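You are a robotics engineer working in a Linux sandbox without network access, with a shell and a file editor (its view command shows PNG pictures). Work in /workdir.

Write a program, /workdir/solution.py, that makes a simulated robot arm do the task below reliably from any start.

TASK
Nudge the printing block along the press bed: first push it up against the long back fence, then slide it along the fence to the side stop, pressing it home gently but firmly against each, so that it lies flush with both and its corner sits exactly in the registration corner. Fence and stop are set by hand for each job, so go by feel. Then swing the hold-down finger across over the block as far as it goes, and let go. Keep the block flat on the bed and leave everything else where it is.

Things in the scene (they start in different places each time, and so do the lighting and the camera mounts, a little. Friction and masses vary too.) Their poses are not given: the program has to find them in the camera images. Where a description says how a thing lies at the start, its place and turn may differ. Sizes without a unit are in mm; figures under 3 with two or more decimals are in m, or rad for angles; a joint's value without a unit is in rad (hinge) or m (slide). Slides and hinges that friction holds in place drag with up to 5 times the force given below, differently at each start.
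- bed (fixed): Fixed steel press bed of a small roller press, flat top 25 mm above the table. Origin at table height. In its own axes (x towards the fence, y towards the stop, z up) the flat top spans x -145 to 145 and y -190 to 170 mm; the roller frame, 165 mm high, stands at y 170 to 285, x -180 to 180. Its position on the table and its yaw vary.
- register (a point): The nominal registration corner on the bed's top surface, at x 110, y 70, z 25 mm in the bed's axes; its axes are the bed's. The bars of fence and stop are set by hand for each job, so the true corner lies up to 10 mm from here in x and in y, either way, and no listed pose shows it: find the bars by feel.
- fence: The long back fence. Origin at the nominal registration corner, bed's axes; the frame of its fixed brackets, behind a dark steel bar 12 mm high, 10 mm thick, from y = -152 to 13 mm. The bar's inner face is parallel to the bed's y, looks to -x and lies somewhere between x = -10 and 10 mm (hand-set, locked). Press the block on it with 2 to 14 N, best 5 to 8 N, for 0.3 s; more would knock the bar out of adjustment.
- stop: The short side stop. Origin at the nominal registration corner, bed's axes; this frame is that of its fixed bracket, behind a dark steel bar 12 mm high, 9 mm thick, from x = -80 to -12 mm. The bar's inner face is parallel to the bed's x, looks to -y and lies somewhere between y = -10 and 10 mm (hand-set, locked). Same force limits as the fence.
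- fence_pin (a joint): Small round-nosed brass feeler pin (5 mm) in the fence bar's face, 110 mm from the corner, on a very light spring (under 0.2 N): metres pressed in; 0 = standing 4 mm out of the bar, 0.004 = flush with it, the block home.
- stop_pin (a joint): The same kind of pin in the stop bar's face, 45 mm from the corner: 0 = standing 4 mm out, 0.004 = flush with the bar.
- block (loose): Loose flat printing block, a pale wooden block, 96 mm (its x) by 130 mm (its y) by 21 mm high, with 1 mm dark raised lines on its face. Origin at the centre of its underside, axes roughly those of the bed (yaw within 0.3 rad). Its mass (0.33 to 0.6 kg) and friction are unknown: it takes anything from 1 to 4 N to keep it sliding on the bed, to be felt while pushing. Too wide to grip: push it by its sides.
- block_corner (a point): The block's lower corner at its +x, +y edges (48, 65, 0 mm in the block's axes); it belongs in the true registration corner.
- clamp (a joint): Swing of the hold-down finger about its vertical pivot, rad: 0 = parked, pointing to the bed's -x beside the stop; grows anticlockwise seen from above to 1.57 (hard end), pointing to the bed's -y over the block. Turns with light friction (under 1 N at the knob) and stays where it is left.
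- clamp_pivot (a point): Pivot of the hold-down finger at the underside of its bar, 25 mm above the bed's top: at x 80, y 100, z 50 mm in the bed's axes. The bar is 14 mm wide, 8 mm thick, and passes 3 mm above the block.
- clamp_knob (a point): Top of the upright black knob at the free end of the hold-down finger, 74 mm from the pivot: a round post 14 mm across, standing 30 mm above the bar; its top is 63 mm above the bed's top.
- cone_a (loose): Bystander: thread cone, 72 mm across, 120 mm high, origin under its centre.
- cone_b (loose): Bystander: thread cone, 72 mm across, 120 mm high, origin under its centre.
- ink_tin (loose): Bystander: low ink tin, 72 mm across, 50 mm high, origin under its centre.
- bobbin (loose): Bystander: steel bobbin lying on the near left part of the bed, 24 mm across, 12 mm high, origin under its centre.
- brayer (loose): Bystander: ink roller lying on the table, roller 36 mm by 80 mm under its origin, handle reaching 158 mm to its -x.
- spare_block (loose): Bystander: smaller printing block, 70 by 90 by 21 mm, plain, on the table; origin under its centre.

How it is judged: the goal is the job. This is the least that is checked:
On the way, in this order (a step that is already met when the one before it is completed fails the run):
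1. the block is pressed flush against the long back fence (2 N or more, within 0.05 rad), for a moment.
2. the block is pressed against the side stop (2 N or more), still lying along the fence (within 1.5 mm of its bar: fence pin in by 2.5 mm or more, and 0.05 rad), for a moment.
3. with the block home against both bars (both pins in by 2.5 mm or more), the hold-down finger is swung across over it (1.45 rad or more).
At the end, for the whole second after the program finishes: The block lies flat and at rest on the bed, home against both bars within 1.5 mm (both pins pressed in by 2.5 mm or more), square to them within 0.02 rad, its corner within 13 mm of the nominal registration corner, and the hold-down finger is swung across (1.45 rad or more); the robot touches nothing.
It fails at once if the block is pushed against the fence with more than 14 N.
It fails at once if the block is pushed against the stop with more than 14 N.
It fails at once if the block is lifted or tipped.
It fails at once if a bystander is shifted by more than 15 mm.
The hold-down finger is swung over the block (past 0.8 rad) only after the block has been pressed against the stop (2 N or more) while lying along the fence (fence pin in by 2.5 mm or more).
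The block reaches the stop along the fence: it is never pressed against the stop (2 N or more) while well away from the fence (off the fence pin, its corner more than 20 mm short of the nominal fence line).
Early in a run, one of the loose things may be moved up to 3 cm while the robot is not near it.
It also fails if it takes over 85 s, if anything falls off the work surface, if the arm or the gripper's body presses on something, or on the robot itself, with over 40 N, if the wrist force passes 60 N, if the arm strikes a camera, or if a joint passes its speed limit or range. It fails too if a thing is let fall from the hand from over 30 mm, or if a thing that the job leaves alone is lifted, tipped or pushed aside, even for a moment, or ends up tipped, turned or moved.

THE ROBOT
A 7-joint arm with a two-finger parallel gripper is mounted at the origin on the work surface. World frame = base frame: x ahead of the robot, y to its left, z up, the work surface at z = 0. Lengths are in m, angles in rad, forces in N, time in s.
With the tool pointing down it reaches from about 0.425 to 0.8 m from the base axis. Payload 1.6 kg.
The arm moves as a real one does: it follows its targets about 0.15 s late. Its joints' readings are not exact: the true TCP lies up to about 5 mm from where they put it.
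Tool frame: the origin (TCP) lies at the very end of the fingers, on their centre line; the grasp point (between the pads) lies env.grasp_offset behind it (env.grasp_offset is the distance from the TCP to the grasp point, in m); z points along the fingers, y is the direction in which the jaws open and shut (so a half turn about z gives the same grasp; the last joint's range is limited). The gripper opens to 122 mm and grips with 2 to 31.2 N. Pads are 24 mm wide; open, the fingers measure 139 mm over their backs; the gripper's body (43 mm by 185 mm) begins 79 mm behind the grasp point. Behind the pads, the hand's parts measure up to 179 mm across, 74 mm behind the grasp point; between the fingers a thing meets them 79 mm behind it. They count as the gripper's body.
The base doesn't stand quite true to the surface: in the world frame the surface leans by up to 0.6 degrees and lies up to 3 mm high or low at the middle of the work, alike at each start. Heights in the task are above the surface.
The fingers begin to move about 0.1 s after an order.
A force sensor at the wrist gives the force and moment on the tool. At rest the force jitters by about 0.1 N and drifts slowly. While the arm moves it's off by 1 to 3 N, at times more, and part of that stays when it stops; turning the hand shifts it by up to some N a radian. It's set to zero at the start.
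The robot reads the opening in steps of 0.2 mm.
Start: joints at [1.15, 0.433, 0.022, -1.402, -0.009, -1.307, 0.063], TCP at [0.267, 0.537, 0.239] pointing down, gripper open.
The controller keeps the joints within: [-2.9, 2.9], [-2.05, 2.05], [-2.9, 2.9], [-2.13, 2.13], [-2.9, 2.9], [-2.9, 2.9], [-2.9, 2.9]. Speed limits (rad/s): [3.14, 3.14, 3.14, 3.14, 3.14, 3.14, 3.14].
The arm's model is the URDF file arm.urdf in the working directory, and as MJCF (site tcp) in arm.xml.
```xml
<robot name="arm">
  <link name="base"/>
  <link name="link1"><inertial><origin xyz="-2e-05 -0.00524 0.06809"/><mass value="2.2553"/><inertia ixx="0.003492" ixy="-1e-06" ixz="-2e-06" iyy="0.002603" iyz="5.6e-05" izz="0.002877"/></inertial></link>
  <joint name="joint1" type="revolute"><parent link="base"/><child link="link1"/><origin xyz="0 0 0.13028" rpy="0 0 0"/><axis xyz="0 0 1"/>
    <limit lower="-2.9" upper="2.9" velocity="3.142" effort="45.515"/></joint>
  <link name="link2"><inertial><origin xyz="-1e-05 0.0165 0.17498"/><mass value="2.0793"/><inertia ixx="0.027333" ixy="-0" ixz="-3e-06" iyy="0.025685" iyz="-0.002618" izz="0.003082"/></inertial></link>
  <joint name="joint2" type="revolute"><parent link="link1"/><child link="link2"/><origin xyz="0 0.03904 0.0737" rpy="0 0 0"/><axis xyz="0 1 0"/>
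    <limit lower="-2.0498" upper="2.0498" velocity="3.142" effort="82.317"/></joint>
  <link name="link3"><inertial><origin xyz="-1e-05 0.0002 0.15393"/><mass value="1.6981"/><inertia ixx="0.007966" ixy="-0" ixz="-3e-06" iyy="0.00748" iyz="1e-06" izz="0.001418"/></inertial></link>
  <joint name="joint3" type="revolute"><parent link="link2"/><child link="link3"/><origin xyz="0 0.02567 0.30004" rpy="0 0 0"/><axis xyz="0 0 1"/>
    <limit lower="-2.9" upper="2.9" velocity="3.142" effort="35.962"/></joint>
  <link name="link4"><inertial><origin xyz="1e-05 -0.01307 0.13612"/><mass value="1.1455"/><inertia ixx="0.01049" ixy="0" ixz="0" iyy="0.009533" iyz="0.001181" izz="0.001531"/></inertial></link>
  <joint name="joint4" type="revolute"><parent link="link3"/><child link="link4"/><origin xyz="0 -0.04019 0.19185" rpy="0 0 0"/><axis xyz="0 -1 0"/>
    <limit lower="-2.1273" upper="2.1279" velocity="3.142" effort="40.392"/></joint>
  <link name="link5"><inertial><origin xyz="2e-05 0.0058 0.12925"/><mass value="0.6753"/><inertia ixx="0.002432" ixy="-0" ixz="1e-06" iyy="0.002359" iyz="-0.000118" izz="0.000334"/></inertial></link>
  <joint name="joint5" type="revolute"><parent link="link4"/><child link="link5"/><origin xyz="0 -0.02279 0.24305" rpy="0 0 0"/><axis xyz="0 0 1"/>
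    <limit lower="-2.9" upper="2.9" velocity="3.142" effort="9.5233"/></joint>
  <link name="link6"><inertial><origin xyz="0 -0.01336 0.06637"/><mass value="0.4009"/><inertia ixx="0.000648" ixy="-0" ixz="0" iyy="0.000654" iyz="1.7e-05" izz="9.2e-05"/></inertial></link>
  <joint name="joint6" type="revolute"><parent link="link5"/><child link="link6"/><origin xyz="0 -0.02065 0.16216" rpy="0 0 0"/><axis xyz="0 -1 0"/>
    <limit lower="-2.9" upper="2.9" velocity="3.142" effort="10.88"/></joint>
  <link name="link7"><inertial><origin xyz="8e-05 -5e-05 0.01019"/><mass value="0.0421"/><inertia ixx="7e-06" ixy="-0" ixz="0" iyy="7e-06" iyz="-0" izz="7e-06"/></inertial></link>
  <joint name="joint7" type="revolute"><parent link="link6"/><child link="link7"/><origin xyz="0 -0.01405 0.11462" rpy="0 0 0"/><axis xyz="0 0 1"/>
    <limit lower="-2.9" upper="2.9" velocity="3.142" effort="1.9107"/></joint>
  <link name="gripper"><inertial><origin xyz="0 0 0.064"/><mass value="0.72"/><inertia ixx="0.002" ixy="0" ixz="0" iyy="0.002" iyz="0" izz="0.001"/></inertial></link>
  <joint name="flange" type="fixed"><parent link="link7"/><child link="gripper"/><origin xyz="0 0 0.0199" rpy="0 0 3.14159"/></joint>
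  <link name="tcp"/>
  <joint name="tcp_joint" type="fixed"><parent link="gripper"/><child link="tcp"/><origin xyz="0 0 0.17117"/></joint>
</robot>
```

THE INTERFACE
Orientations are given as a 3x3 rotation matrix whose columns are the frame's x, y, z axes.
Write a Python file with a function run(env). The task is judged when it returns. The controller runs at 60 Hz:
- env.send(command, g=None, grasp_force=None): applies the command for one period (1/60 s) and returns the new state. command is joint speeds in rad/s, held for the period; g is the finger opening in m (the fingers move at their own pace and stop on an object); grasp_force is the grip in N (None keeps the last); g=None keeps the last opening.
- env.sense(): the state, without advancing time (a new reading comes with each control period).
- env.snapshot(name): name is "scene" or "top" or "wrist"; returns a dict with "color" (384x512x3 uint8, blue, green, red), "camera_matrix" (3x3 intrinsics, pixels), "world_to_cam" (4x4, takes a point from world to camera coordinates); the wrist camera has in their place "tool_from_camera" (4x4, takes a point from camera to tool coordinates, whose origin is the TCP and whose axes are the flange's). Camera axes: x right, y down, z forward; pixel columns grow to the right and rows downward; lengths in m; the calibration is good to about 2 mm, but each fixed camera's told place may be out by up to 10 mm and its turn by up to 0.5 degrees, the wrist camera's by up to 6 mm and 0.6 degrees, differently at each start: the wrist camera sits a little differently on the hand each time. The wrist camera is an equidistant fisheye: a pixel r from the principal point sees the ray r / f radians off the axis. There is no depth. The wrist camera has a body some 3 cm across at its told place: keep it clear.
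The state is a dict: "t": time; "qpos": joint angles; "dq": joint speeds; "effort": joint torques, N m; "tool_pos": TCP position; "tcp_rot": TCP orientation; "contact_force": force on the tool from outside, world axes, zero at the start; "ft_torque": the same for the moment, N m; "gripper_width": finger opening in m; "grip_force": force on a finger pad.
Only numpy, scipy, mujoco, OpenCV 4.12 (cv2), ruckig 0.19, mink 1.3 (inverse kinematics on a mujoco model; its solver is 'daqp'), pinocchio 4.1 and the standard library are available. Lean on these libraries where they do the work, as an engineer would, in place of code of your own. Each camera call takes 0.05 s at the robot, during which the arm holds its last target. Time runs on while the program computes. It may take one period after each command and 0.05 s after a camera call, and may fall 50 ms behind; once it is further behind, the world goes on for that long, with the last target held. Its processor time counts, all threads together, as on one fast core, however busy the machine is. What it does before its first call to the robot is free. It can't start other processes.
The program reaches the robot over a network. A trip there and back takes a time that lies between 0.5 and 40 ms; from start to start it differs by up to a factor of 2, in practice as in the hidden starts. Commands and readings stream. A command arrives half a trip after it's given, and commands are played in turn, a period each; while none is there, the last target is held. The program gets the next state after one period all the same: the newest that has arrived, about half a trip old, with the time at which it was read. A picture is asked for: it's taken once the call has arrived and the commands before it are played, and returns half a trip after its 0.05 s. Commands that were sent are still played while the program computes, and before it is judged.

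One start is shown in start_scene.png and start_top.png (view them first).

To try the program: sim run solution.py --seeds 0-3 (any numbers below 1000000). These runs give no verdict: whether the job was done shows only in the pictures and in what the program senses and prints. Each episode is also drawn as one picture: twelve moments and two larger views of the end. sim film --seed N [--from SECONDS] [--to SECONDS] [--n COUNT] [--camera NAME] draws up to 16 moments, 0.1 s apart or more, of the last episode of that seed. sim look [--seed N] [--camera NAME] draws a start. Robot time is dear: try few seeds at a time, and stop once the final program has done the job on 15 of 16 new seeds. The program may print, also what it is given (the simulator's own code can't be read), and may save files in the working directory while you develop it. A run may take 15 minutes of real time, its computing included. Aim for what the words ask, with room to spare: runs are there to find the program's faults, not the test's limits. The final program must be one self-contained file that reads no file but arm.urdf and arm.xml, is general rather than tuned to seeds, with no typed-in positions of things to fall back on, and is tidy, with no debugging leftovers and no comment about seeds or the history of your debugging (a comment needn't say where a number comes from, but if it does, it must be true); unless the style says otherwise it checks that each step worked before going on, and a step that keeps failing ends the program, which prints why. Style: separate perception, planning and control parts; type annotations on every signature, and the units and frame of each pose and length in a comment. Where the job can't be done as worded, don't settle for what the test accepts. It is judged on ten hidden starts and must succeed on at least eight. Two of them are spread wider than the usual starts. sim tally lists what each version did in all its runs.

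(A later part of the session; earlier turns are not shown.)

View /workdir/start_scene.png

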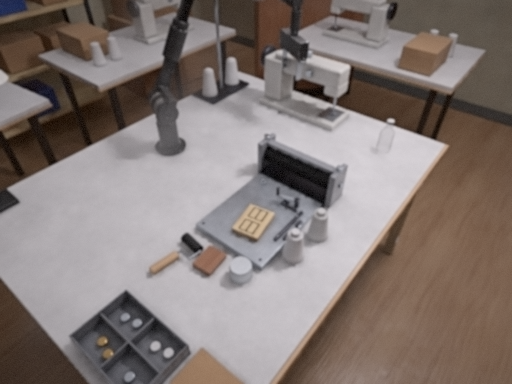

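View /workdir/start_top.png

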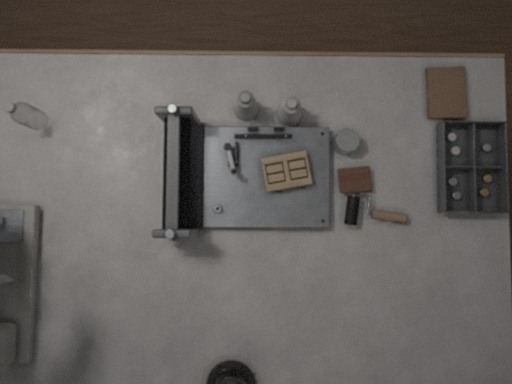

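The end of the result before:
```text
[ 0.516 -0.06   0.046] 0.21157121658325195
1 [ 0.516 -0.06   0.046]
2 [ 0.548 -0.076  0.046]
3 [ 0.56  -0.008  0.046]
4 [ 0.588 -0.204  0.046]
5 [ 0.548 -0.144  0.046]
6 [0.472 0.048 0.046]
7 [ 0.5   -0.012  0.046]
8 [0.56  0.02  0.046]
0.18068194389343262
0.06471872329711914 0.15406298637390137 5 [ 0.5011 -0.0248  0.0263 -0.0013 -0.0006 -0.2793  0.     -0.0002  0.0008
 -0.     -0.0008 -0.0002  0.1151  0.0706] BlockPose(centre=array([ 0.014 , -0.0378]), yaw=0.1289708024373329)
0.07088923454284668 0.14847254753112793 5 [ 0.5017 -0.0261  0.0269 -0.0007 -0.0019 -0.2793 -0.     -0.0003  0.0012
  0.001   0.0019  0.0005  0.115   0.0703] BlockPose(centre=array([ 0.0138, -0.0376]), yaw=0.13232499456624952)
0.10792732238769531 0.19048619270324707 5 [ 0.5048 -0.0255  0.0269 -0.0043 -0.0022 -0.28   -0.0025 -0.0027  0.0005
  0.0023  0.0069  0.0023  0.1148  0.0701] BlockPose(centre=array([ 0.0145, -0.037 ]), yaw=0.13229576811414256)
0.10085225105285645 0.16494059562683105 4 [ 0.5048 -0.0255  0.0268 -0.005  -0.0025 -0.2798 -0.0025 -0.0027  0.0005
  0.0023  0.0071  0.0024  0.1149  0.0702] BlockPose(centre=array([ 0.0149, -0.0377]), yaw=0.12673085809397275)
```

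```bash
cd /workdir; python - <<'EOF'
s=open('solution.py').read()
def rep(a,b,n=1):
    global s
    assert s.count(a)==n,(a,s.count(a)); s=s.replace(a,b)
rep("""A `Pose` is (x, y, z, yaw) of the downward tool, yaw being the heading of the tool's x axis.
""","""A `Pose` is (x, y, z, yaw, lean) of the downward tool: yaw is the heading of the tool's x axis,
and lean tips the wrist towards that heading, about the finger tips.
""")
rep("""CAMERA_AHEAD = 0.071  # m, wrist camera along tool x
""","""CAMERA_AHEAD = 0.071  # m, wrist camera along tool x
HAND_LENGTH = 0.306  # m, wrist joint to finger tips
NEAREST_WRIST = 0.44  # m from the base axis with the fingers on the bed, leaving the elbow some room
""")
rep("""    return np.array([pose[X], pose[Y], height, pose[3]])
""","""    return np.r_[pose[:Z], height, pose[YAW:]]


def shifted(pose: Pose, offset: Array) -> Pose:
    \"\"\"The pose moved by `offset` (m), which is (x, y) or (x, y, z).\"\"\"
    return pose + np.pad(offset, (0, len(pose) - len(offset)))
""")
rep("X, Y, Z = 0, 1, 2","X, Y, Z, YAW, LEAN = range(5)")
rep("height, yaw])\n\n\ndef fence_push_start","height, yaw, 0.0])\n\n\ndef fence_push_start")
a=s.index("def fence_push_start"); b=s.index("def cradle_pose")
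s=s[:a]+'''def lean_to_reach(world_from_bed: Frame, place: Array) -> float:
    """Lean (rad) along bed x that lets the fingers reach `place` (m) when it is close to the base."""
    tips = transform(world_from_bed, np.r_[place, 0.0])[:2]
    for lean in np.arange(0.0, 0.45, 0.01):
        wrist = tips + HAND_LENGTH * np.sin(lean) * world_from_bed[:2, X]
        if np.linalg.norm(wrist) >= NEAREST_WRIST:
            return float(lean)
    raise StepFailed("the block is too close to the robot's base")


def fence_push_pose(side: Array, lean: float) -> Pose:
    """Both fingers, square to the fence, against a side of the block whose middle is at `side` (m)."""
    height = PUSH_HEIGHT + PAD_HALF_WIDTH * np.sin(lean)
    ahead = PAD_HALF_WIDTH / np.cos(lean) + (BLOCK_HEIGHT - height) * np.tan(lean)
    return np.array([side[X] - ahead, side[Y], height, 0.0, lean])


def fence_push_start(world_from_bed: Frame, block: BlockPose) -> Pose:
    """Fingers just clear of the block's -x side, however it is turned; pushing then squares it."""
    skew = (FENCE_OPENING / 2 + 0.012) * abs(np.tan(block.yaw))
    side = block.point(-BLOCK_HALF[X], 0.0) - [skew + STAND_OFF, 0.0]
    return fence_push_pose(side, lean_to_reach(world_from_bed, side - [PAD_HALF_WIDTH, 0.0]))


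'''+s[b:]
rep("PUSH_HEIGHT, CRADLE_YAW])","PUSH_HEIGHT, CRADLE_YAW, 0.0])")
rep("KNOB_HEIGHT, yaw])","KNOB_HEIGHT, yaw, 0.0])")
rep("""        self.target: Pose = np.r_[work_from_tool[:3, 3], yaw_of(work_from_tool)]
""","""        lean = -np.arcsin(work_from_tool[Z, X])
        self.target: Pose = np.r_[work_from_tool[:3, 3], yaw_of(work_from_tool), lean]
""")
rep("""        goal = self._world_from_work @ flat_frame(*target) @ np.diag([1.0, -1.0, -1.0, 1.0])
        self._tool_task.set_target(mink.SE3.from_matrix(goal))
""","""        turn = Rotation.from_euler("ZYX", [target[YAW], target[LEAN], np.pi])
        goal = self._world_from_work @ make_frame(target[:3], turn.as_rotvec())
        self._tool_task.set_target(mink.SE3.from_matrix(goal))
""")
rep("self.step(self.target + np.r_[velocity, 0.0] * DT)","self.step(shifted(self.target, velocity * DT))")
rep("InputParameter(4), Trajectory(4)","InputParameter(5), Trajectory(5)")
rep("Ruckig(4)","Ruckig(5)")
rep("+ [1.6]","+ [1.6, 0.6]");rep("+ [4.0]","+ [4.0, 2.0]");rep("+ [30.0]","+ [30.0, 15.0]")
rep("type(request.synchronization).Phase","Synchronization.Phase")
rep("Ruckig, Trajectory","Ruckig, Synchronization, Trajectory")
rep("heading(arm.target[3])\n","heading(arm.target[YAW])\n")
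rep("arm.target - np.r_[0.007 * heading(arm.target[3]), 0, 0]","shifted(arm.target, -0.007 * heading(arm.target[YAW]))")
rep("touching - [STAND_OFF, STAND_OFF, 0, 0]","shifted(touching, np.full(2, -STAND_OFF))")
rep("Returns the tool's position there (m, world frame).","Returns the point of contact (m, world frame).")
rep("    return arm.world_from_tool[:3, 3]\n","    return transform(arm.world_from_tool, np.array([PAD_HALF_WIDTH, 0.0, 0.0]))\n")
rep("fence_push_start(self._block)","fence_push_start(self._survey.world_from_bed, self._block)")
rep("at_height(start, 0.010)","at_height(start, start[Z] + 0.004)")
rep("""        force = press_home(arm, X, fence_push_end(self._survey.corner), self._margin(X), None)
        self._withdraw()
        place = np.array([self._survey.corner[X] - BLOCK_HALF[X], start[Y]])
        self._look(look_pose(place + [0.02, 0.02], CRADLE_YAW))
""","""        side = np.array([self._survey.corner[X] - 2 * BLOCK_HALF[X], start[Y]])
        force = press_home(arm, X, fence_push_pose(side, start[LEAN])[X], self._margin(X), None)
        self._withdraw()
        self._look(look_pose(side + [BLOCK_HALF[X] + 0.02, 0.02], CRADLE_YAW))
""")
open('solution.py','w').write(s)
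EOF
cat > dev/tail.py <<'EOF'


_run = run
def run(env):
    import pickle, sys, time as _t
    log, pics, J = [], [], []
    class E:
        grasp_offset = env.grasp_offset
        def sense(s): return env.sense()
        def snapshot(s, n):
            r = env.snapshot(n); pics.append((n, r, dict(env.sense()))); return r
        def send(s, *a):
            r = env.send(*a); arm = J[0]._arm
            f = sys._getframe(2)
            while f.f_code.co_name in ('glide', 'wait'): f = f.f_back
            log.append(dict(r, target=arm.target, pos=arm.position, push=arm.push(1), tag=f.f_code.co_name, qc=arm._joints.q))
            return r
    _init = Job.__init__
    def init(s, e): _init(s, e); J.append(s)
    Job.__init__ = init
    _al = Job._look
    def look(s, p):
        r = _al(s, p); np.set_printoptions(precision=1, suppress=True, linewidth=160)
        print(f'  look {s._arm.time:.1f}', len(s._survey._sightings[-1]), s._survey._estimate[:14]*1e3, s._block.centre*1e3, round(s._block.yaw,3)); return r
    Job._look = look
    try: _run(E())
    finally:
        key = int(pics[0][1]['color'].sum()) % 100000
        print('log', key)
        pickle.dump((log, pics), open(f'dev/log_{key}.pkl', 'wb'))
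EOF
cat > dev/go.sh <<'EOF'
cd /workdir; cat solution.py dev/tail.py > dev/rec.py; sim run dev/rec.py --seeds $1
EOF
cat > dev/show.py <<'EOF'
import sys,pickle,numpy as np,cv2
from plot import plot
log,pics=pickle.load(open(f'/workdir/dev/log_{sys.argv[1]}.pkl','rb'))
if len(sys.argv)>2: log=[l for l in log if float(sys.argv[2])<l['t']<float(sys.argv[3])]
g=lambda k:np.array([l[k] for l in log])
tags=g('tag');print([(round(log[i]['t'],1),str(tags[i])) for i in range(len(log)) if i==0 or tags[i]!=tags[i-1]])
plot(g('t'),[('push',g('push')),('pos-target mm',np.clip(1e3*(g('pos')-g('target')[:,:3]),-5,5)),('xy',g('pos')[:,:2]*1e3),('z',np.clip(g('pos')[:,2]*1e3,-5,15)),('M',g('ft_torque'))],H=250)
I=[p[1]['color'] for p in pics if p[0]=='wrist'][:9];I+=[I[0]*0]*(-len(I)%3)
cv2.imwrite('/tmp/a.png',np.vstack([np.hstack(I[k:k+3]) for k in range(0,len(I),3)]))
EOF
sh dev/go.sh 0
```

```text
seed 0: ran (73.53 s, 1.24 s of it while the program computed)
  peaks (forces smoothed over 0.04 s; joint_speed as a share of its limit): {'wrist_N': 10.53, 'joint_speed': 0.54}
  printed:
      look 6.1 5 [ 504.8  -25.3   26.9   -0.5   -0.2 -278.9   -1.1   -2.7    0.6    1.6    5.     1.5  114.6   70.1] [ 14.7 -37.3] 0.132
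      look 22.0 4 [ 504.7  -25.3   28.    -1.8   -0.6 -279.6   -1.1   -2.5   -0.6    1.1    4.6    2.4  114.9   70.2] [ 67.6 -42.9] -0.014
    22.0 s: fence pressed with 5.3 N, gap 0.1 mm
    38.3 s: sliding the block to the stop: the outline in the picture does not fit the block
    55.5 s: sliding the block to the stop: the outline in the picture does not fit the block
    71.8 s: sliding the block to the stop: the outline in the picture does not fit the block
    gave up: sliding the block to the stop failed 3 times
    log 55647
seed 0 drawn, picture: /workdir/pics/film_2_0.png
1 run
```

```bash
cd /workdir/dev; python show.py 55647 5 40
```

View /tmp/a.png

View /tmp/p.png

```text
[(5.0, 'move'), (5.5, 'picture'), (6.3, 'move'), (7.9, 'zero_force'), (8.3, 'touch_bed'), (9.6, 'move'), (10.1, '_press_on_fence'), (10.5, 'move'), (10.8, 'zero_force'), (11.2, 'press_home'), (19.1, 'move'), (19.6, '_withdraw'), (19.8, 'move'), (21.4, 'picture'), (22.2, 'move'), (23.9, 'zero_force'), (24.3, 'lean_on_block'), (26.7, 'press_home'), (35.6, 'move'), (36.0, '_withdraw'), (36.3, 'move'), (37.7, 'picture'), (38.5, 'move')]
```

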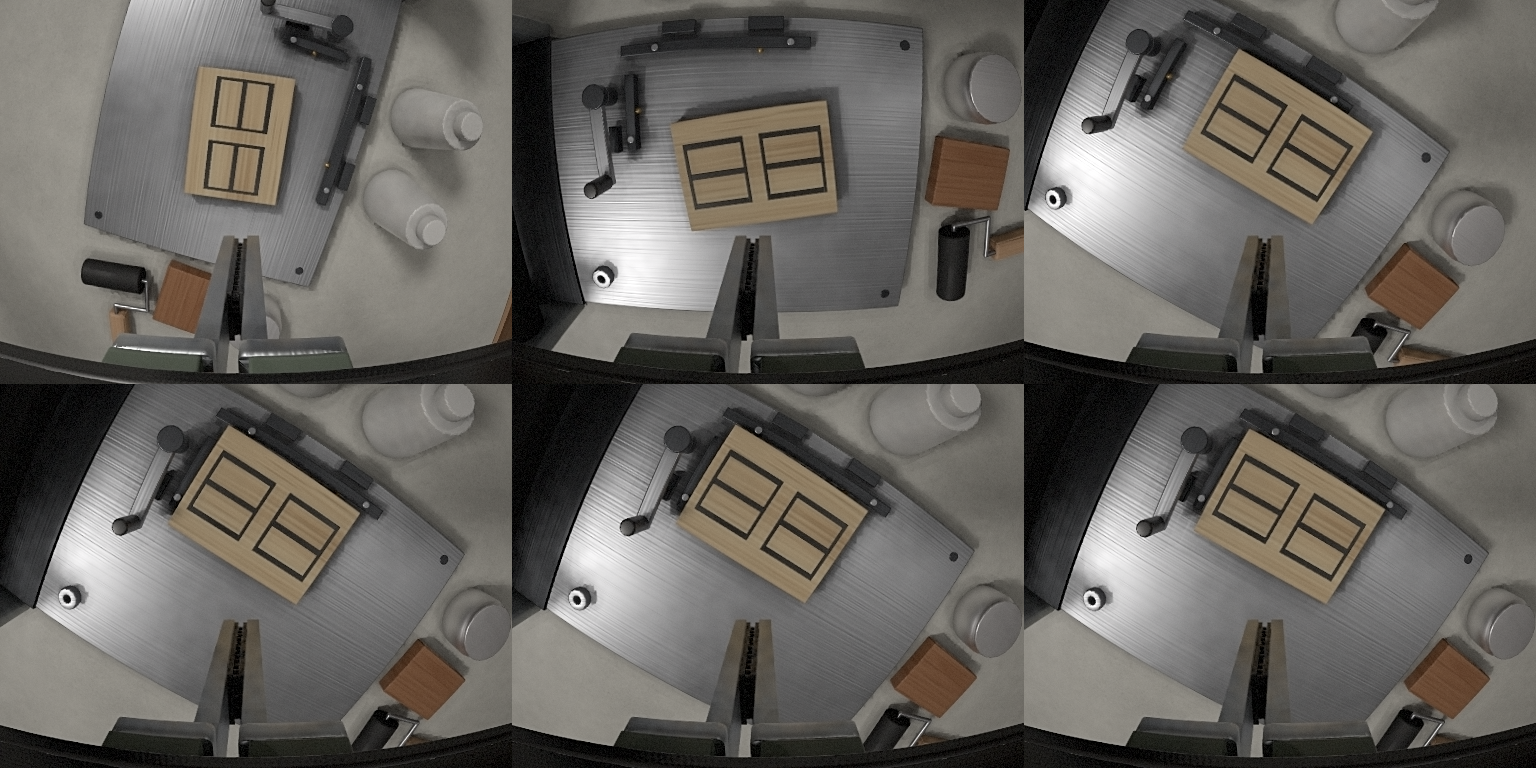

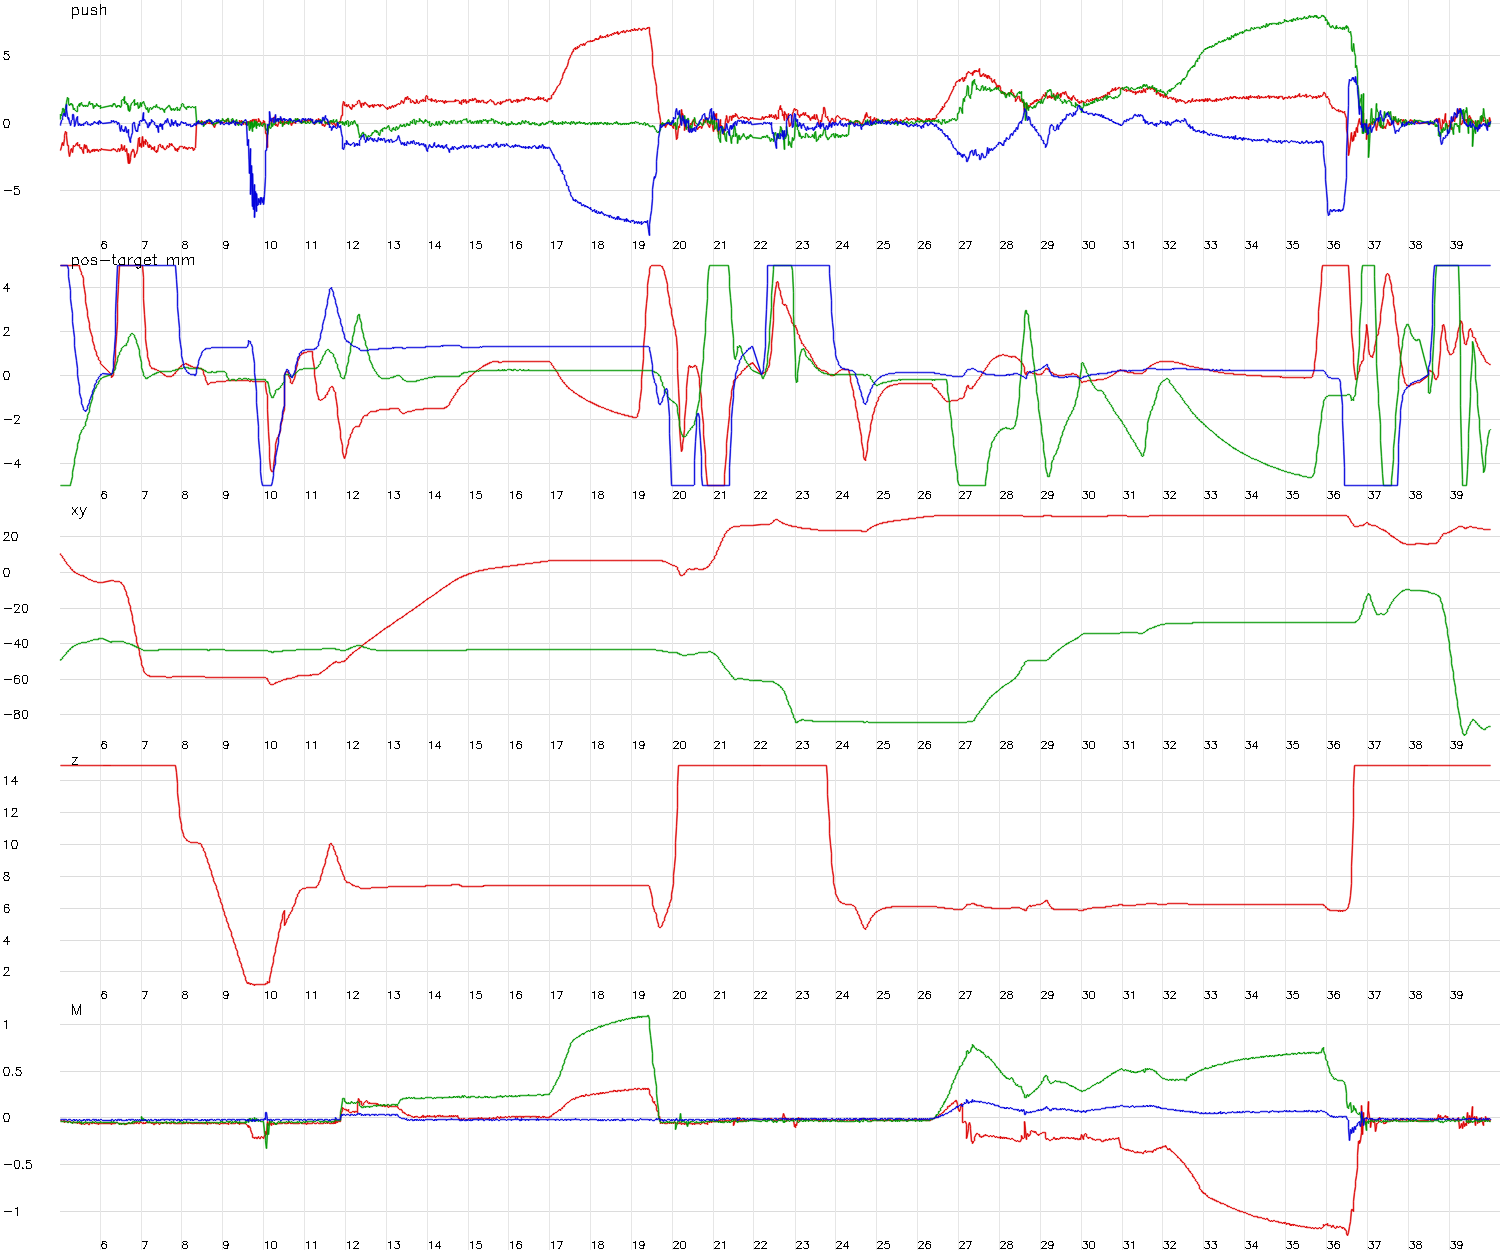

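```bash
cd /workdir/dev; cat > joints.py <<'EOF'
import sys,pickle,numpy as np
from plot import plot
log,pics=pickle.load(open(f'/workdir/dev/log_{sys.argv[1]}.pkl','rb'))
log=[l for l in log if float(sys.argv[2])<l['t']<float(sys.argv[3])]
g=lambda k:np.array([l[k] for l in log])
e=g('effort');t=g('t')
plot(t,[('push',g('push')),('qerr r g b k m y c',np.clip(1e3*(g('qpos')-g('qc')),-15,15)),('q-q0',1e3*(g('qpos')-g('qpos')[0])),('effort',(e-e[0])),('eff1,3',e[:,[0,2,4]]),('vel mm/s',np.clip(np.gradient(g('pos'),axis=0)*6e4,-30,70))],H=240)
EOF
python joints.py 55647 24 36.3; cp /tmp/p.png /tmp/p1.png; python joints.py 55647 9 19.6
cat > replay.py <<'EOF'
import sys;sys.path.insert(0,'/workdir')
import pickle,cv2,numpy as np,solution as S
np.set_printoptions(precision=1,suppress=True,linewidth=150)
def views(key):
    log,pics=pickle.load(open(f'/workdir/dev/log_{key}.pkl','rb'));V=[]
    for n,p,s in pics:
        if n=='wrist':
            T=np.eye(4);T[:3,:3]=s['tcp_rot'];T[:3,3]=s['tool_pos'];V.append(S.WristView(p['color'],p['camera_matrix'],T@p['tool_from_camera']))
    return S.locate_block_from_above(pics[0][1]),V
if __name__=='__main__':
  out=[]
  for key in sys.argv[1:]:
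    B,V=views(key);sv=S.Survey(S.search_bed(V[0],B))
    for i,v in enumerate(V):
        c=sv.add_view(v);g=S.plane_grid(np.array([.055,.0,.021]),.1,.0004);im=cv2.convertScaleAbs(c.sample(v.color,g),alpha=1.5)
        px=lambda p:tuple(np.rint((p[:2]-g[0,0,:2])/.0004).astype(int))
        print(S.search_block(v.color,c,S.plane_grid(np.array([0.02, -0.03, .021]), 0.22, 0.003)))
        try:
            b=S.locate_block(v.color,c);print(key,i,b.centre*1e3,round(b.yaw,3),np.array([b.gap(a,sv.corner) for a in(0,1)])*1e3)
            for a,s,p in S.find_block_outline(S.woodiness(v.color),c,b,.005):cv2.circle(im,px(p),1,(0,0,255),-1)
        except S.StepFailed as e:print(e)
        k=px(sv.corner);cv2.line(im,k,(k[0],0),(0,255,0));cv2.line(im,k,(0,k[1]),(0,255,0))
        if i>=2:out.append(im[::-1])
  out=out[:9];out+=[out[0]*0]*(-len(out)%3)
  cv2.imwrite('/tmp/a.png',np.vstack([np.hstack(out[k:k+3]) for k in range(0,len(out),3)]))
EOF
python replay.py 55647
```

View /tmp/p1.png

View /tmp/p.png

View /tmp/a.png

```text
(array([ 0., -0.,  0.]), 0.16000000000000103)
55647 0 [ 14.8 -37. ] 0.126 [60.3 48.4]
(array([ 0., -0.,  0.]), 0.16000000000000103)
55647 1 [ 14.7 -37.3] 0.132 [60.9 49.3]
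(array([ 0.1, -0. ,  0. ]), -0.01999999999999913)
55647 2 [ 67.6 -42.8] -0.014 [ 0.1 48.7]
(array([0.1, 0. , 0. ]), -0.01999999999999913)
the outline in the picture does not fit the block
(array([0.1, 0. , 0. ]), -0.01999999999999913)
the outline in the picture does not fit the block
(array([0.1, 0. , 0. ]), 0.040000000000000924)
the outline in the picture does not fit the block
```

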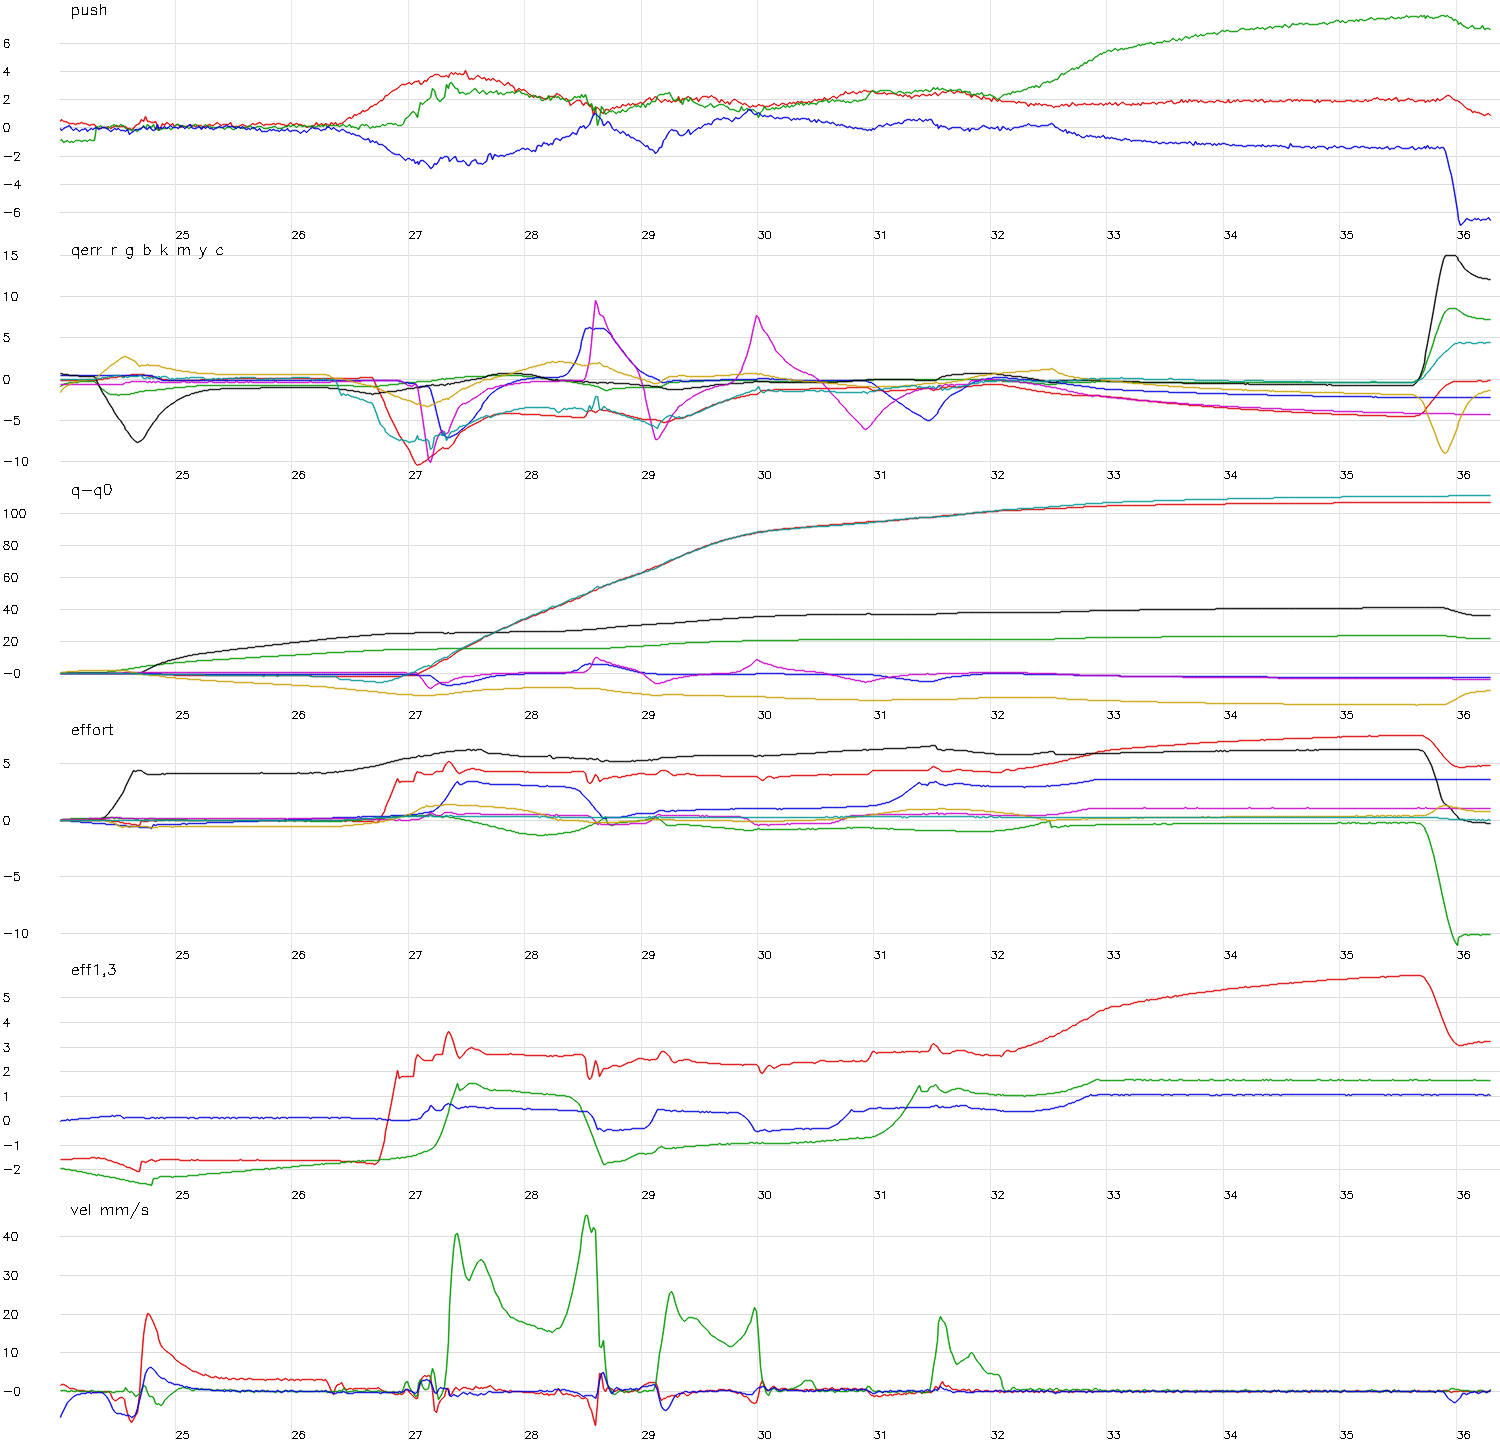

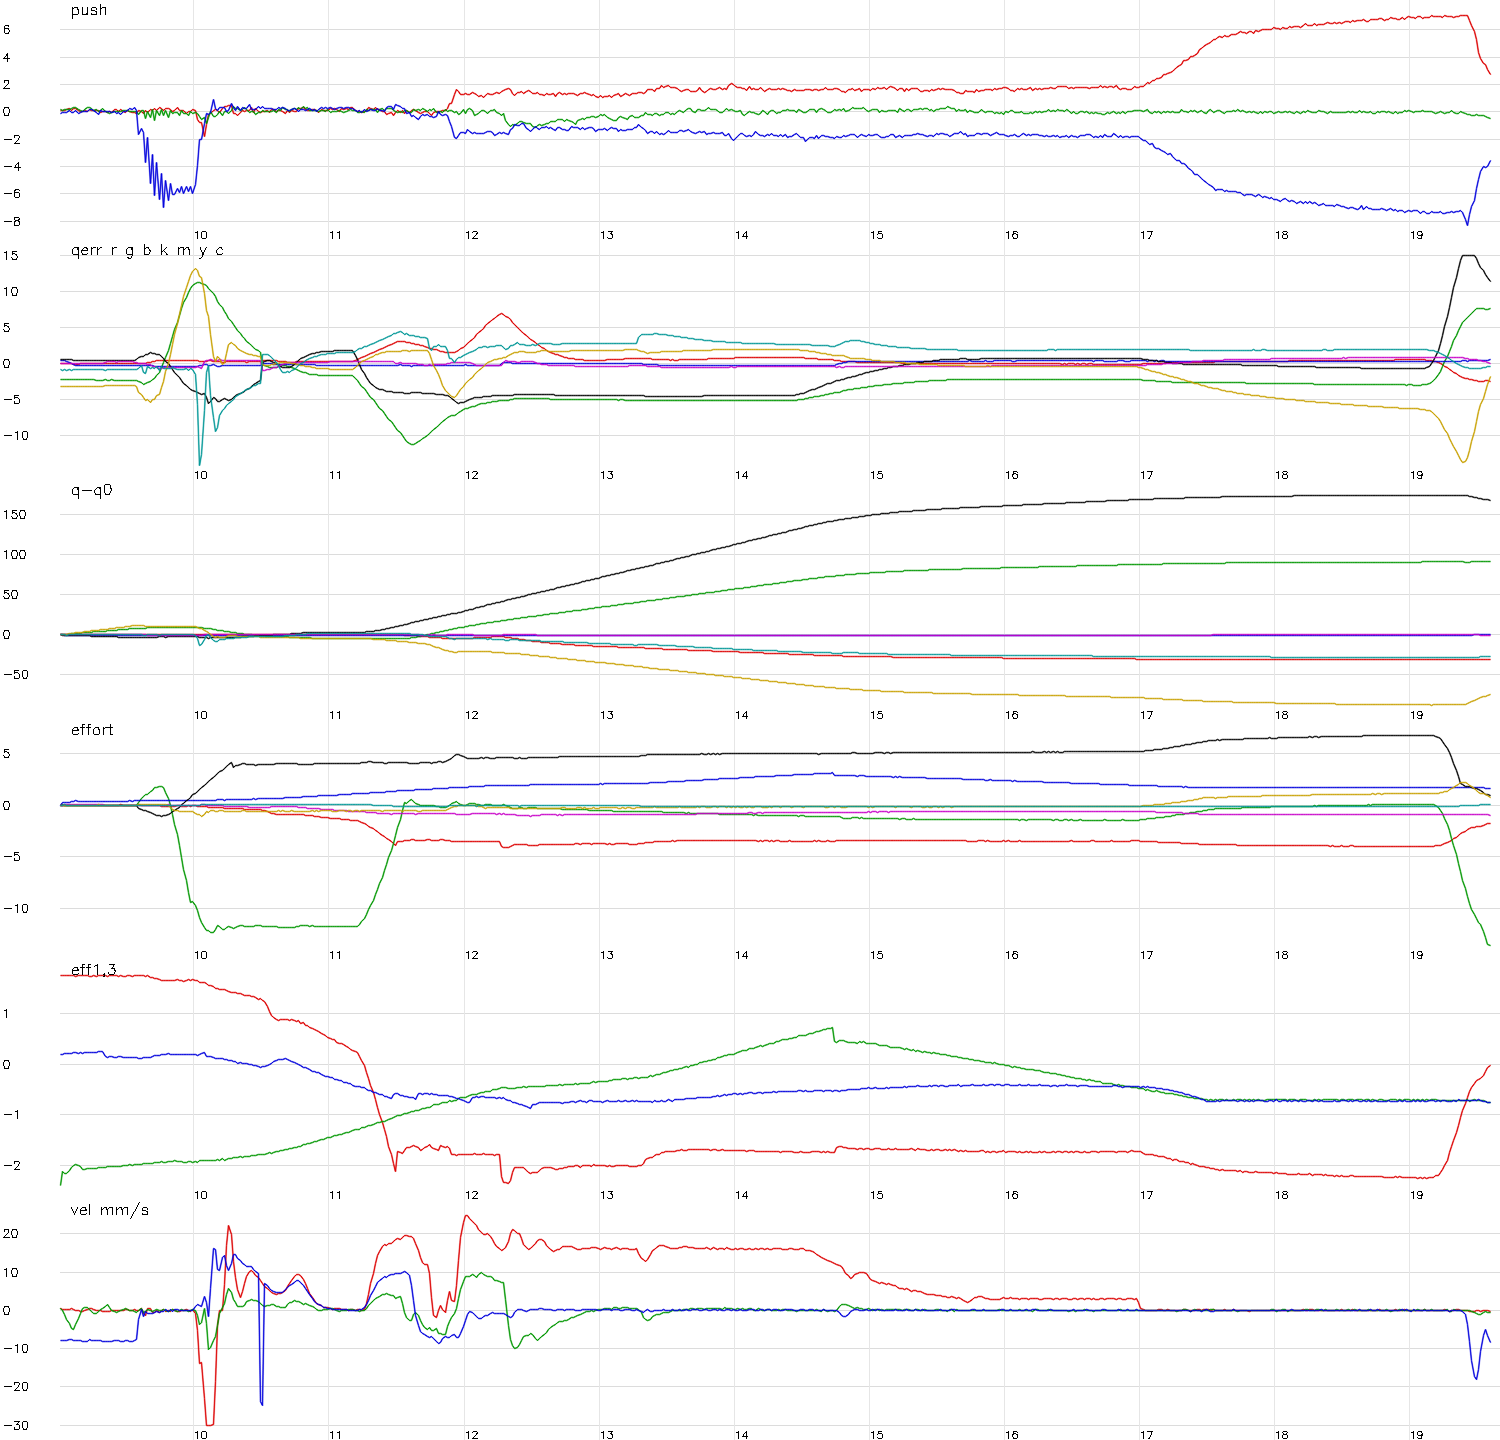

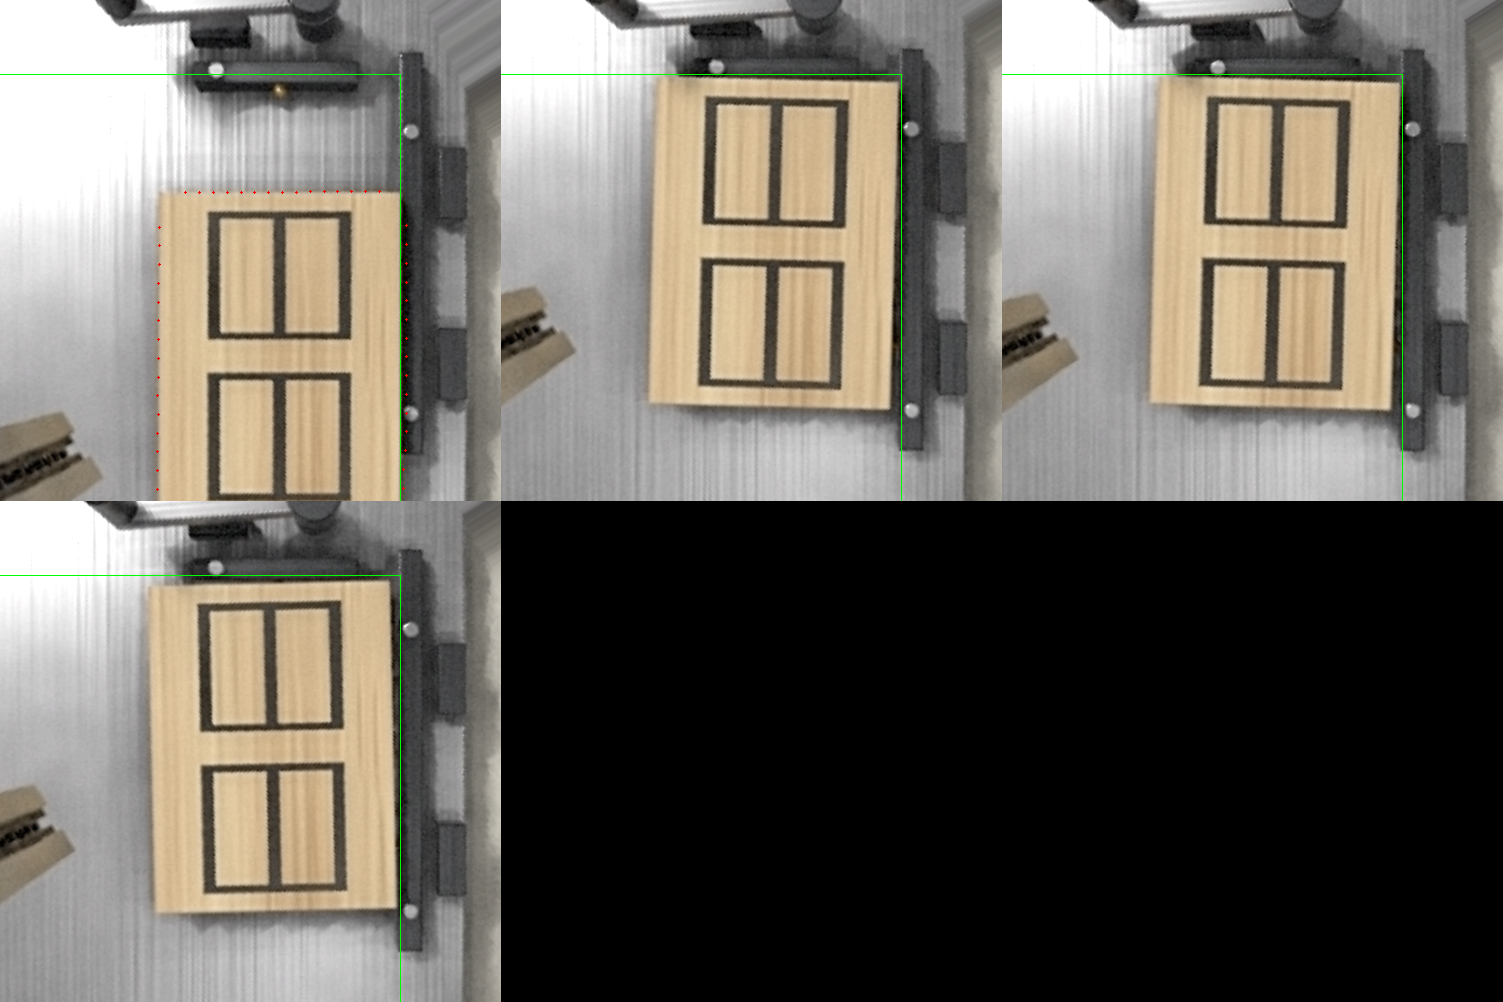

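```bash
cd /workdir; cat > dev/ed.py <<'EOF'
class Ed:
    def __init__(s): s.s=open('/workdir/solution.py').read()
    def rep(s,a,b,n=1):
        assert s.s.count(a)==n,(a,s.s.count(a)); s.s=s.s.replace(a,b)
    def between(s,a,b,new):
        i=s.s.index(a); j=s.s.index(b,i); s.s=s.s[:i]+new+s.s[j:]
    def save(s): open('/workdir/solution.py','w').write(s.s)
EOF
PYTHONPATH=dev python - <<'EOF'
from ed import Ed
e=Ed();rep=e.rep
e.between('def woodiness','def correlate','''def woodiness(color: Array) -> Array:
    """How much redder than blue each pixel is: high on wood, about 0 on steel, lit or shaded."""
    blue, _, red = cv2.split(color.astype(np.float32))
    return red - blue


''')
rep('''    Each is (block axis across that side, sign of the side, point (m, bed frame)).
''','''    Each is (block axis across that side, sign of the side, point (m, bed frame)). Edges whose
    wooden side face the camera can see are left out.
''')
rep('''        side_shows = (camera.position()[:2] - middle) @ normal > 0
''','''        if (camera.position()[:2] - middle) @ normal > 0.010:
            continue
''')
rep("0.0 if side_shows else BLOCK_HEIGHT","BLOCK_HEIGHT")
rep("np.percentile(profile, [85, 10])","np.percentile(profile, [75, 15])")
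rep("inner - outer > 0.08","inner - outer > WOOD_CONTRAST")
rep("counts as a screw\n","counts as a screw\nWOOD_CONTRAST = 12.0  # least step in woodiness from steel to wood\n")
rep("max(contrasts) > 0.06","max(contrasts) > WOOD_CONTRAST")
rep("len(outline) < 30","len(outline) < 22")
rep("PUSH_HEIGHT = 0.006","PUSH_HEIGHT = 0.007")
rep("FENCE_OPENING = 0.060","RUN_UP = 0.014  # m, before the first push, in which the joints take up their play\nFENCE_OPENING = 0.060")
rep("[skew + STAND_OFF, 0.0]","[skew + RUN_UP, 0.0]")
e.between("    def set_work_frame","    def push(",'''    def set_work_frame(self, world_from_work: Frame) -> None:
        """Change the frame in which poses and forces are given."""
        self._world_from_work = world_from_work
        aimed = self._joints.get_transform_frame_to_world("tcp", "site").as_matrix()
        work_from_tool = np.linalg.solve(world_from_work, aimed)
        lean = -np.arcsin(work_from_tool[Z, X])
        self.target: Pose = np.r_[work_from_tool[:3, 3], yaw_of(work_from_tool), lean]

    def synchronise(self) -> None:
        """Take the settled arm's reading as the joint target that its controller holds."""
        self.wait(0.3)
        self._joints.update(self._state["qpos"])
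        self.set_work_frame(self._world_from_work)

''')
rep('''        self._state = env.sense()
        self._forces''','''        self._state = env.sense()
        self._joints.update(self._state["qpos"])
        self._forces''')
rep("FORCE_GAIN = 0.0006  # m/s for each N of force error\n","""FORCE_GAIN = 0.0009  # m/s for each N of force error
FLOAT_GAIN = 0.0003  # the same, vertically
FLOAT_RANGE = 0.002  # m, how far the fingers may rise or sink to stop dragging the block down or up
DOWN_FORCE = 0.4  # N, keeps the block flat
""")
rep("""    dwell, deadline = 0.0, arm.time + 22.0
""","""    dwell, deadline, height = 0.0, arm.time + 22.0, arm.target[Z]
""")
rep("""            velocity[X] = 2 * FORCE_GAIN * (guide_force - push[X])
""","""            velocity[X] = FORCE_GAIN * (guide_force - push[X])
        rise = arm.target[Z] - height
        velocity[Z] = np.clip(-FLOAT_GAIN * (DOWN_FORCE + push[Z]), -FLOAT_RANGE - rise, FLOAT_RANGE - rise)
""")
rep("abs(shortfall) < 1.0","abs(shortfall) < 0.8")
rep("def swing_to_end",'''def let_go(arm: Arm, direction: Array, spread: float) -> None:
    """Take the force off by backing away level, then rise clear of block and knob.

    `direction` is that of the push (bed frame). Opening the jaws by `spread` (m) meanwhile frees
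    a corner held between them, and what drag there is goes towards the bars.
    """
    start, opening = arm.target, arm.opening
    distance = max((start[:2] - arm.position[:2]) @ direction, 0.0) + STAND_OFF
    for share in np.linspace(0.0, 1.0, 40):
        arm.opening = min(opening + share * spread, WIDEST_OPENING)
        arm.step(shifted(start, -share * distance * direction))
    arm.wait(0.3)
    arm.move(at_height(arm.target, KNOB_TOP + 0.015))


def swing_to_end''')
rep("CAMERA_AHEAD = 0.071","WIDEST_OPENING = 0.122  # m\nCAMERA_AHEAD = 0.071")
e.between("    def _withdraw","    def _look",'''    def _withdraw(self) -> None:
        """Get the fingers clear of whatever they are pushing, if they are down."""
        arm = self._arm
        if arm.target[Z] >= KNOB_TOP:
            return
        if arm.opening == CRADLE_OPENING:
            let_go(arm, heading(np.pi / 2 - 0.2), 0.030)
        else:
            let_go(arm, heading(arm.target[YAW]), 0.0)

''')
rep("""        camera = self._survey.add_view(view)
        arm.set_work_frame(self._survey.world_from_bed)
        self._block = locate_block(view.color, camera)
        self._look(""","""        self._block = locate_block(view.color, self._survey.add_view(view))
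        arm.synchronise()
        arm.set_work_frame(self._survey.world_from_bed)
        self._look(""")
rep("""            arm.move(at_height(arm.target, arm.position[Z] + PUSH_HEIGHT), CAREFUL, 30.0)
            arm.wait(0.4)
""","""            arm.move(at_height(arm.target, arm.position[Z] + PUSH_HEIGHT), CAREFUL, 30.0)
""")
rep("[0.05, 0.0], 0.0))","[0.04, 0.0], 0.0))")
e.save()
EOF
cd dev; sed -i 's/        print(S.search_block.*//' replay.py; python replay.py 55647; cd ..; python dev/offline.py | tail -8; sh dev/go.sh 0,5
```

```text
55647 0 [ 14.  -36.7] 0.136 [61.8 48.6]
55647 1 [ 13.9 -36.7] 0.135 [61.9 48.9]
55647 2 [ 66.6 -42.3] -0.001 [ 0.4 47.5]
55647 3 [63.8  3. ] -0.027 [4.9 3.7]
55647 4 [63.9  3. ] -0.029 [4.9 4. ]
55647 5 [63.8  1.8] 0.02 [4.4 4.6]
0.0686187744140625 0.16949462890625 5 [ 0.5011 -0.0248  0.0263 -0.0013 -0.0006 -0.2793  0.     -0.0002  0.0008
 -0.     -0.0008 -0.0002  0.1151  0.0706] BlockPose(centre=array([ 0.0132, -0.0369]), yaw=0.13869873304756555)
0.07999300956726074 0.16759872436523438 5 [ 0.5017 -0.0261  0.0269 -0.0007 -0.0019 -0.2793 -0.     -0.0003  0.0012
  0.001   0.0019  0.0005  0.115   0.0703] BlockPose(centre=array([ 0.0134, -0.0369]), yaw=0.13715563471101908)
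0.12552356719970703 0.15584230422973633 5 [ 0.5048 -0.0255  0.0269 -0.0043 -0.0022 -0.28   -0.0025 -0.0027  0.0005
  0.0023  0.0069  0.0023  0.1148  0.0701] BlockPose(centre=array([ 0.014 , -0.0366]), yaw=0.13599027363534186)
0.07888054847717285 0.12046170234680176 4 [ 0.5048 -0.0255  0.0268 -0.005  -0.0025 -0.2798 -0.0025 -0.0027  0.0005
  0.0023  0.0071  0.0024  0.1149  0.0702] BlockPose(centre=array([ 0.014, -0.036]), yaw=0.13807805527300718)
seed 0: ran (57.1 s, 1.06 s of it while the program computed)
  peaks (forces smoothed over 0.04 s; joint_speed as a share of its limit): {'wrist_N': 9.35, 'joint_speed': 0.58}
  printed:
      look 6.4 5 [ 504.9  -25.2   26.9   -0.8   -0.7 -279.1   -0.9   -2.7    0.5    1.5    4.5    1.4  114.6   70.1] [ 13.9 -36.8] 0.136
      look 24.0 4 [ 504.8  -25.2   28.    -2.    -0.8 -279.9   -1.    -2.4   -0.7    1.4    4.5    2.3  114.9   70.2] [ 66.4 -42.7] -0.001
    24.0 s: fence pressed with 5.4 N, gap 0.5 mm
      look 40.6 3 [ 505.2  -25.3   28.    -1.2   -1.3 -287.    -1.    -2.2   -0.5    1.5    3.4    8.8  114.9   70.1] [66.3  4.8] -0.001
    40.6 s: stop pressed with 5.5 N
    gaps to fence and stop 0.7 and 0.3 mm, skew -0.001 rad
      look 55.5 4 [ 505.2  -25.3   28.1   -0.1   -1.2 -290.3   -0.8   -1.8   -0.3    2.     2.5   11.6  115.    70. ] [66.2  4.8] -0.0
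    55.5 s: hard end felt at 1.63 rad, finger seen at 1.70 rad
    gaps to fence and stop 0.7 and 0.3 mm, skew -0.000 rad
    done
    log 55647
seed 5: ran (71.42 s, 1.32 s of it while the program computed)
  peaks (forces smoothed over 0.04 s; joint_speed as a share of its limit): {'wrist_N': 8.72, 'joint_speed': 0.58}
  printed:
      look 5.9 3 [ 474.   106.9   24.    -2.    -4.5 -126.    -0.1    3.7    0.3   -2.7   -1.4   -0.4  108.6   63.6] [-10.3 -59.5] -0.274
      look 24.6 4 [ 474.   107.    27.2   -3.1   -3.  -124.3    0.4    5.    -3.    -1.5   -2.3   -1.3  109.2   63.7] [ 60.9 -44.9] -0.001
    24.6 s: fence pressed with 5.3 N, gap 0.3 mm
      look 40.5 4 [ 474.2  106.9   27.3   -4.8   -4.2 -129.     0.9    5.6   -3.2   -0.6   -4.3    2.8  109.7   64. ] [60.7 -2. ] -0.001
    40.5 s: stop pressed with 5.5 N
    gaps to fence and stop 1.0 and 1.1 mm, skew -0.001 rad
      look 55.2 4 [ 474.   106.7   27.3   -3.7   -4.7 -131.3    0.9    6.3   -3.1    0.5   -5.2    4.6  109.8   64. ] [60.6 -2. ] -0.001
    55.2 s: hard end felt at 1.62 rad, finger seen at 1.61 rad
    gaps to fence and stop 1.2 and 1.1 mm, skew -0.001 rad
    55.2 s: swinging the hold-down finger: the block is not home
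      look 69.7 4 [ 473.8  106.7   27.4   -2.6   -5.2 -131.8    0.8    6.6   -2.9    1.2   -5.1    4.8  109.8   64. ] [60.9 -1.9] -0.002
    69.7 s: hard end felt at 1.62 rad, finger seen at 1.61 rad
    gaps to fence and stop 1.1 and 1.0 mm, skew -0.002 rad
    done
    log 21588
seed 0 drawn, picture: /workdir/pics/film_4_0.png
seed 5 drawn, picture: /workdir/pics/film_4_5.png
2 run
```

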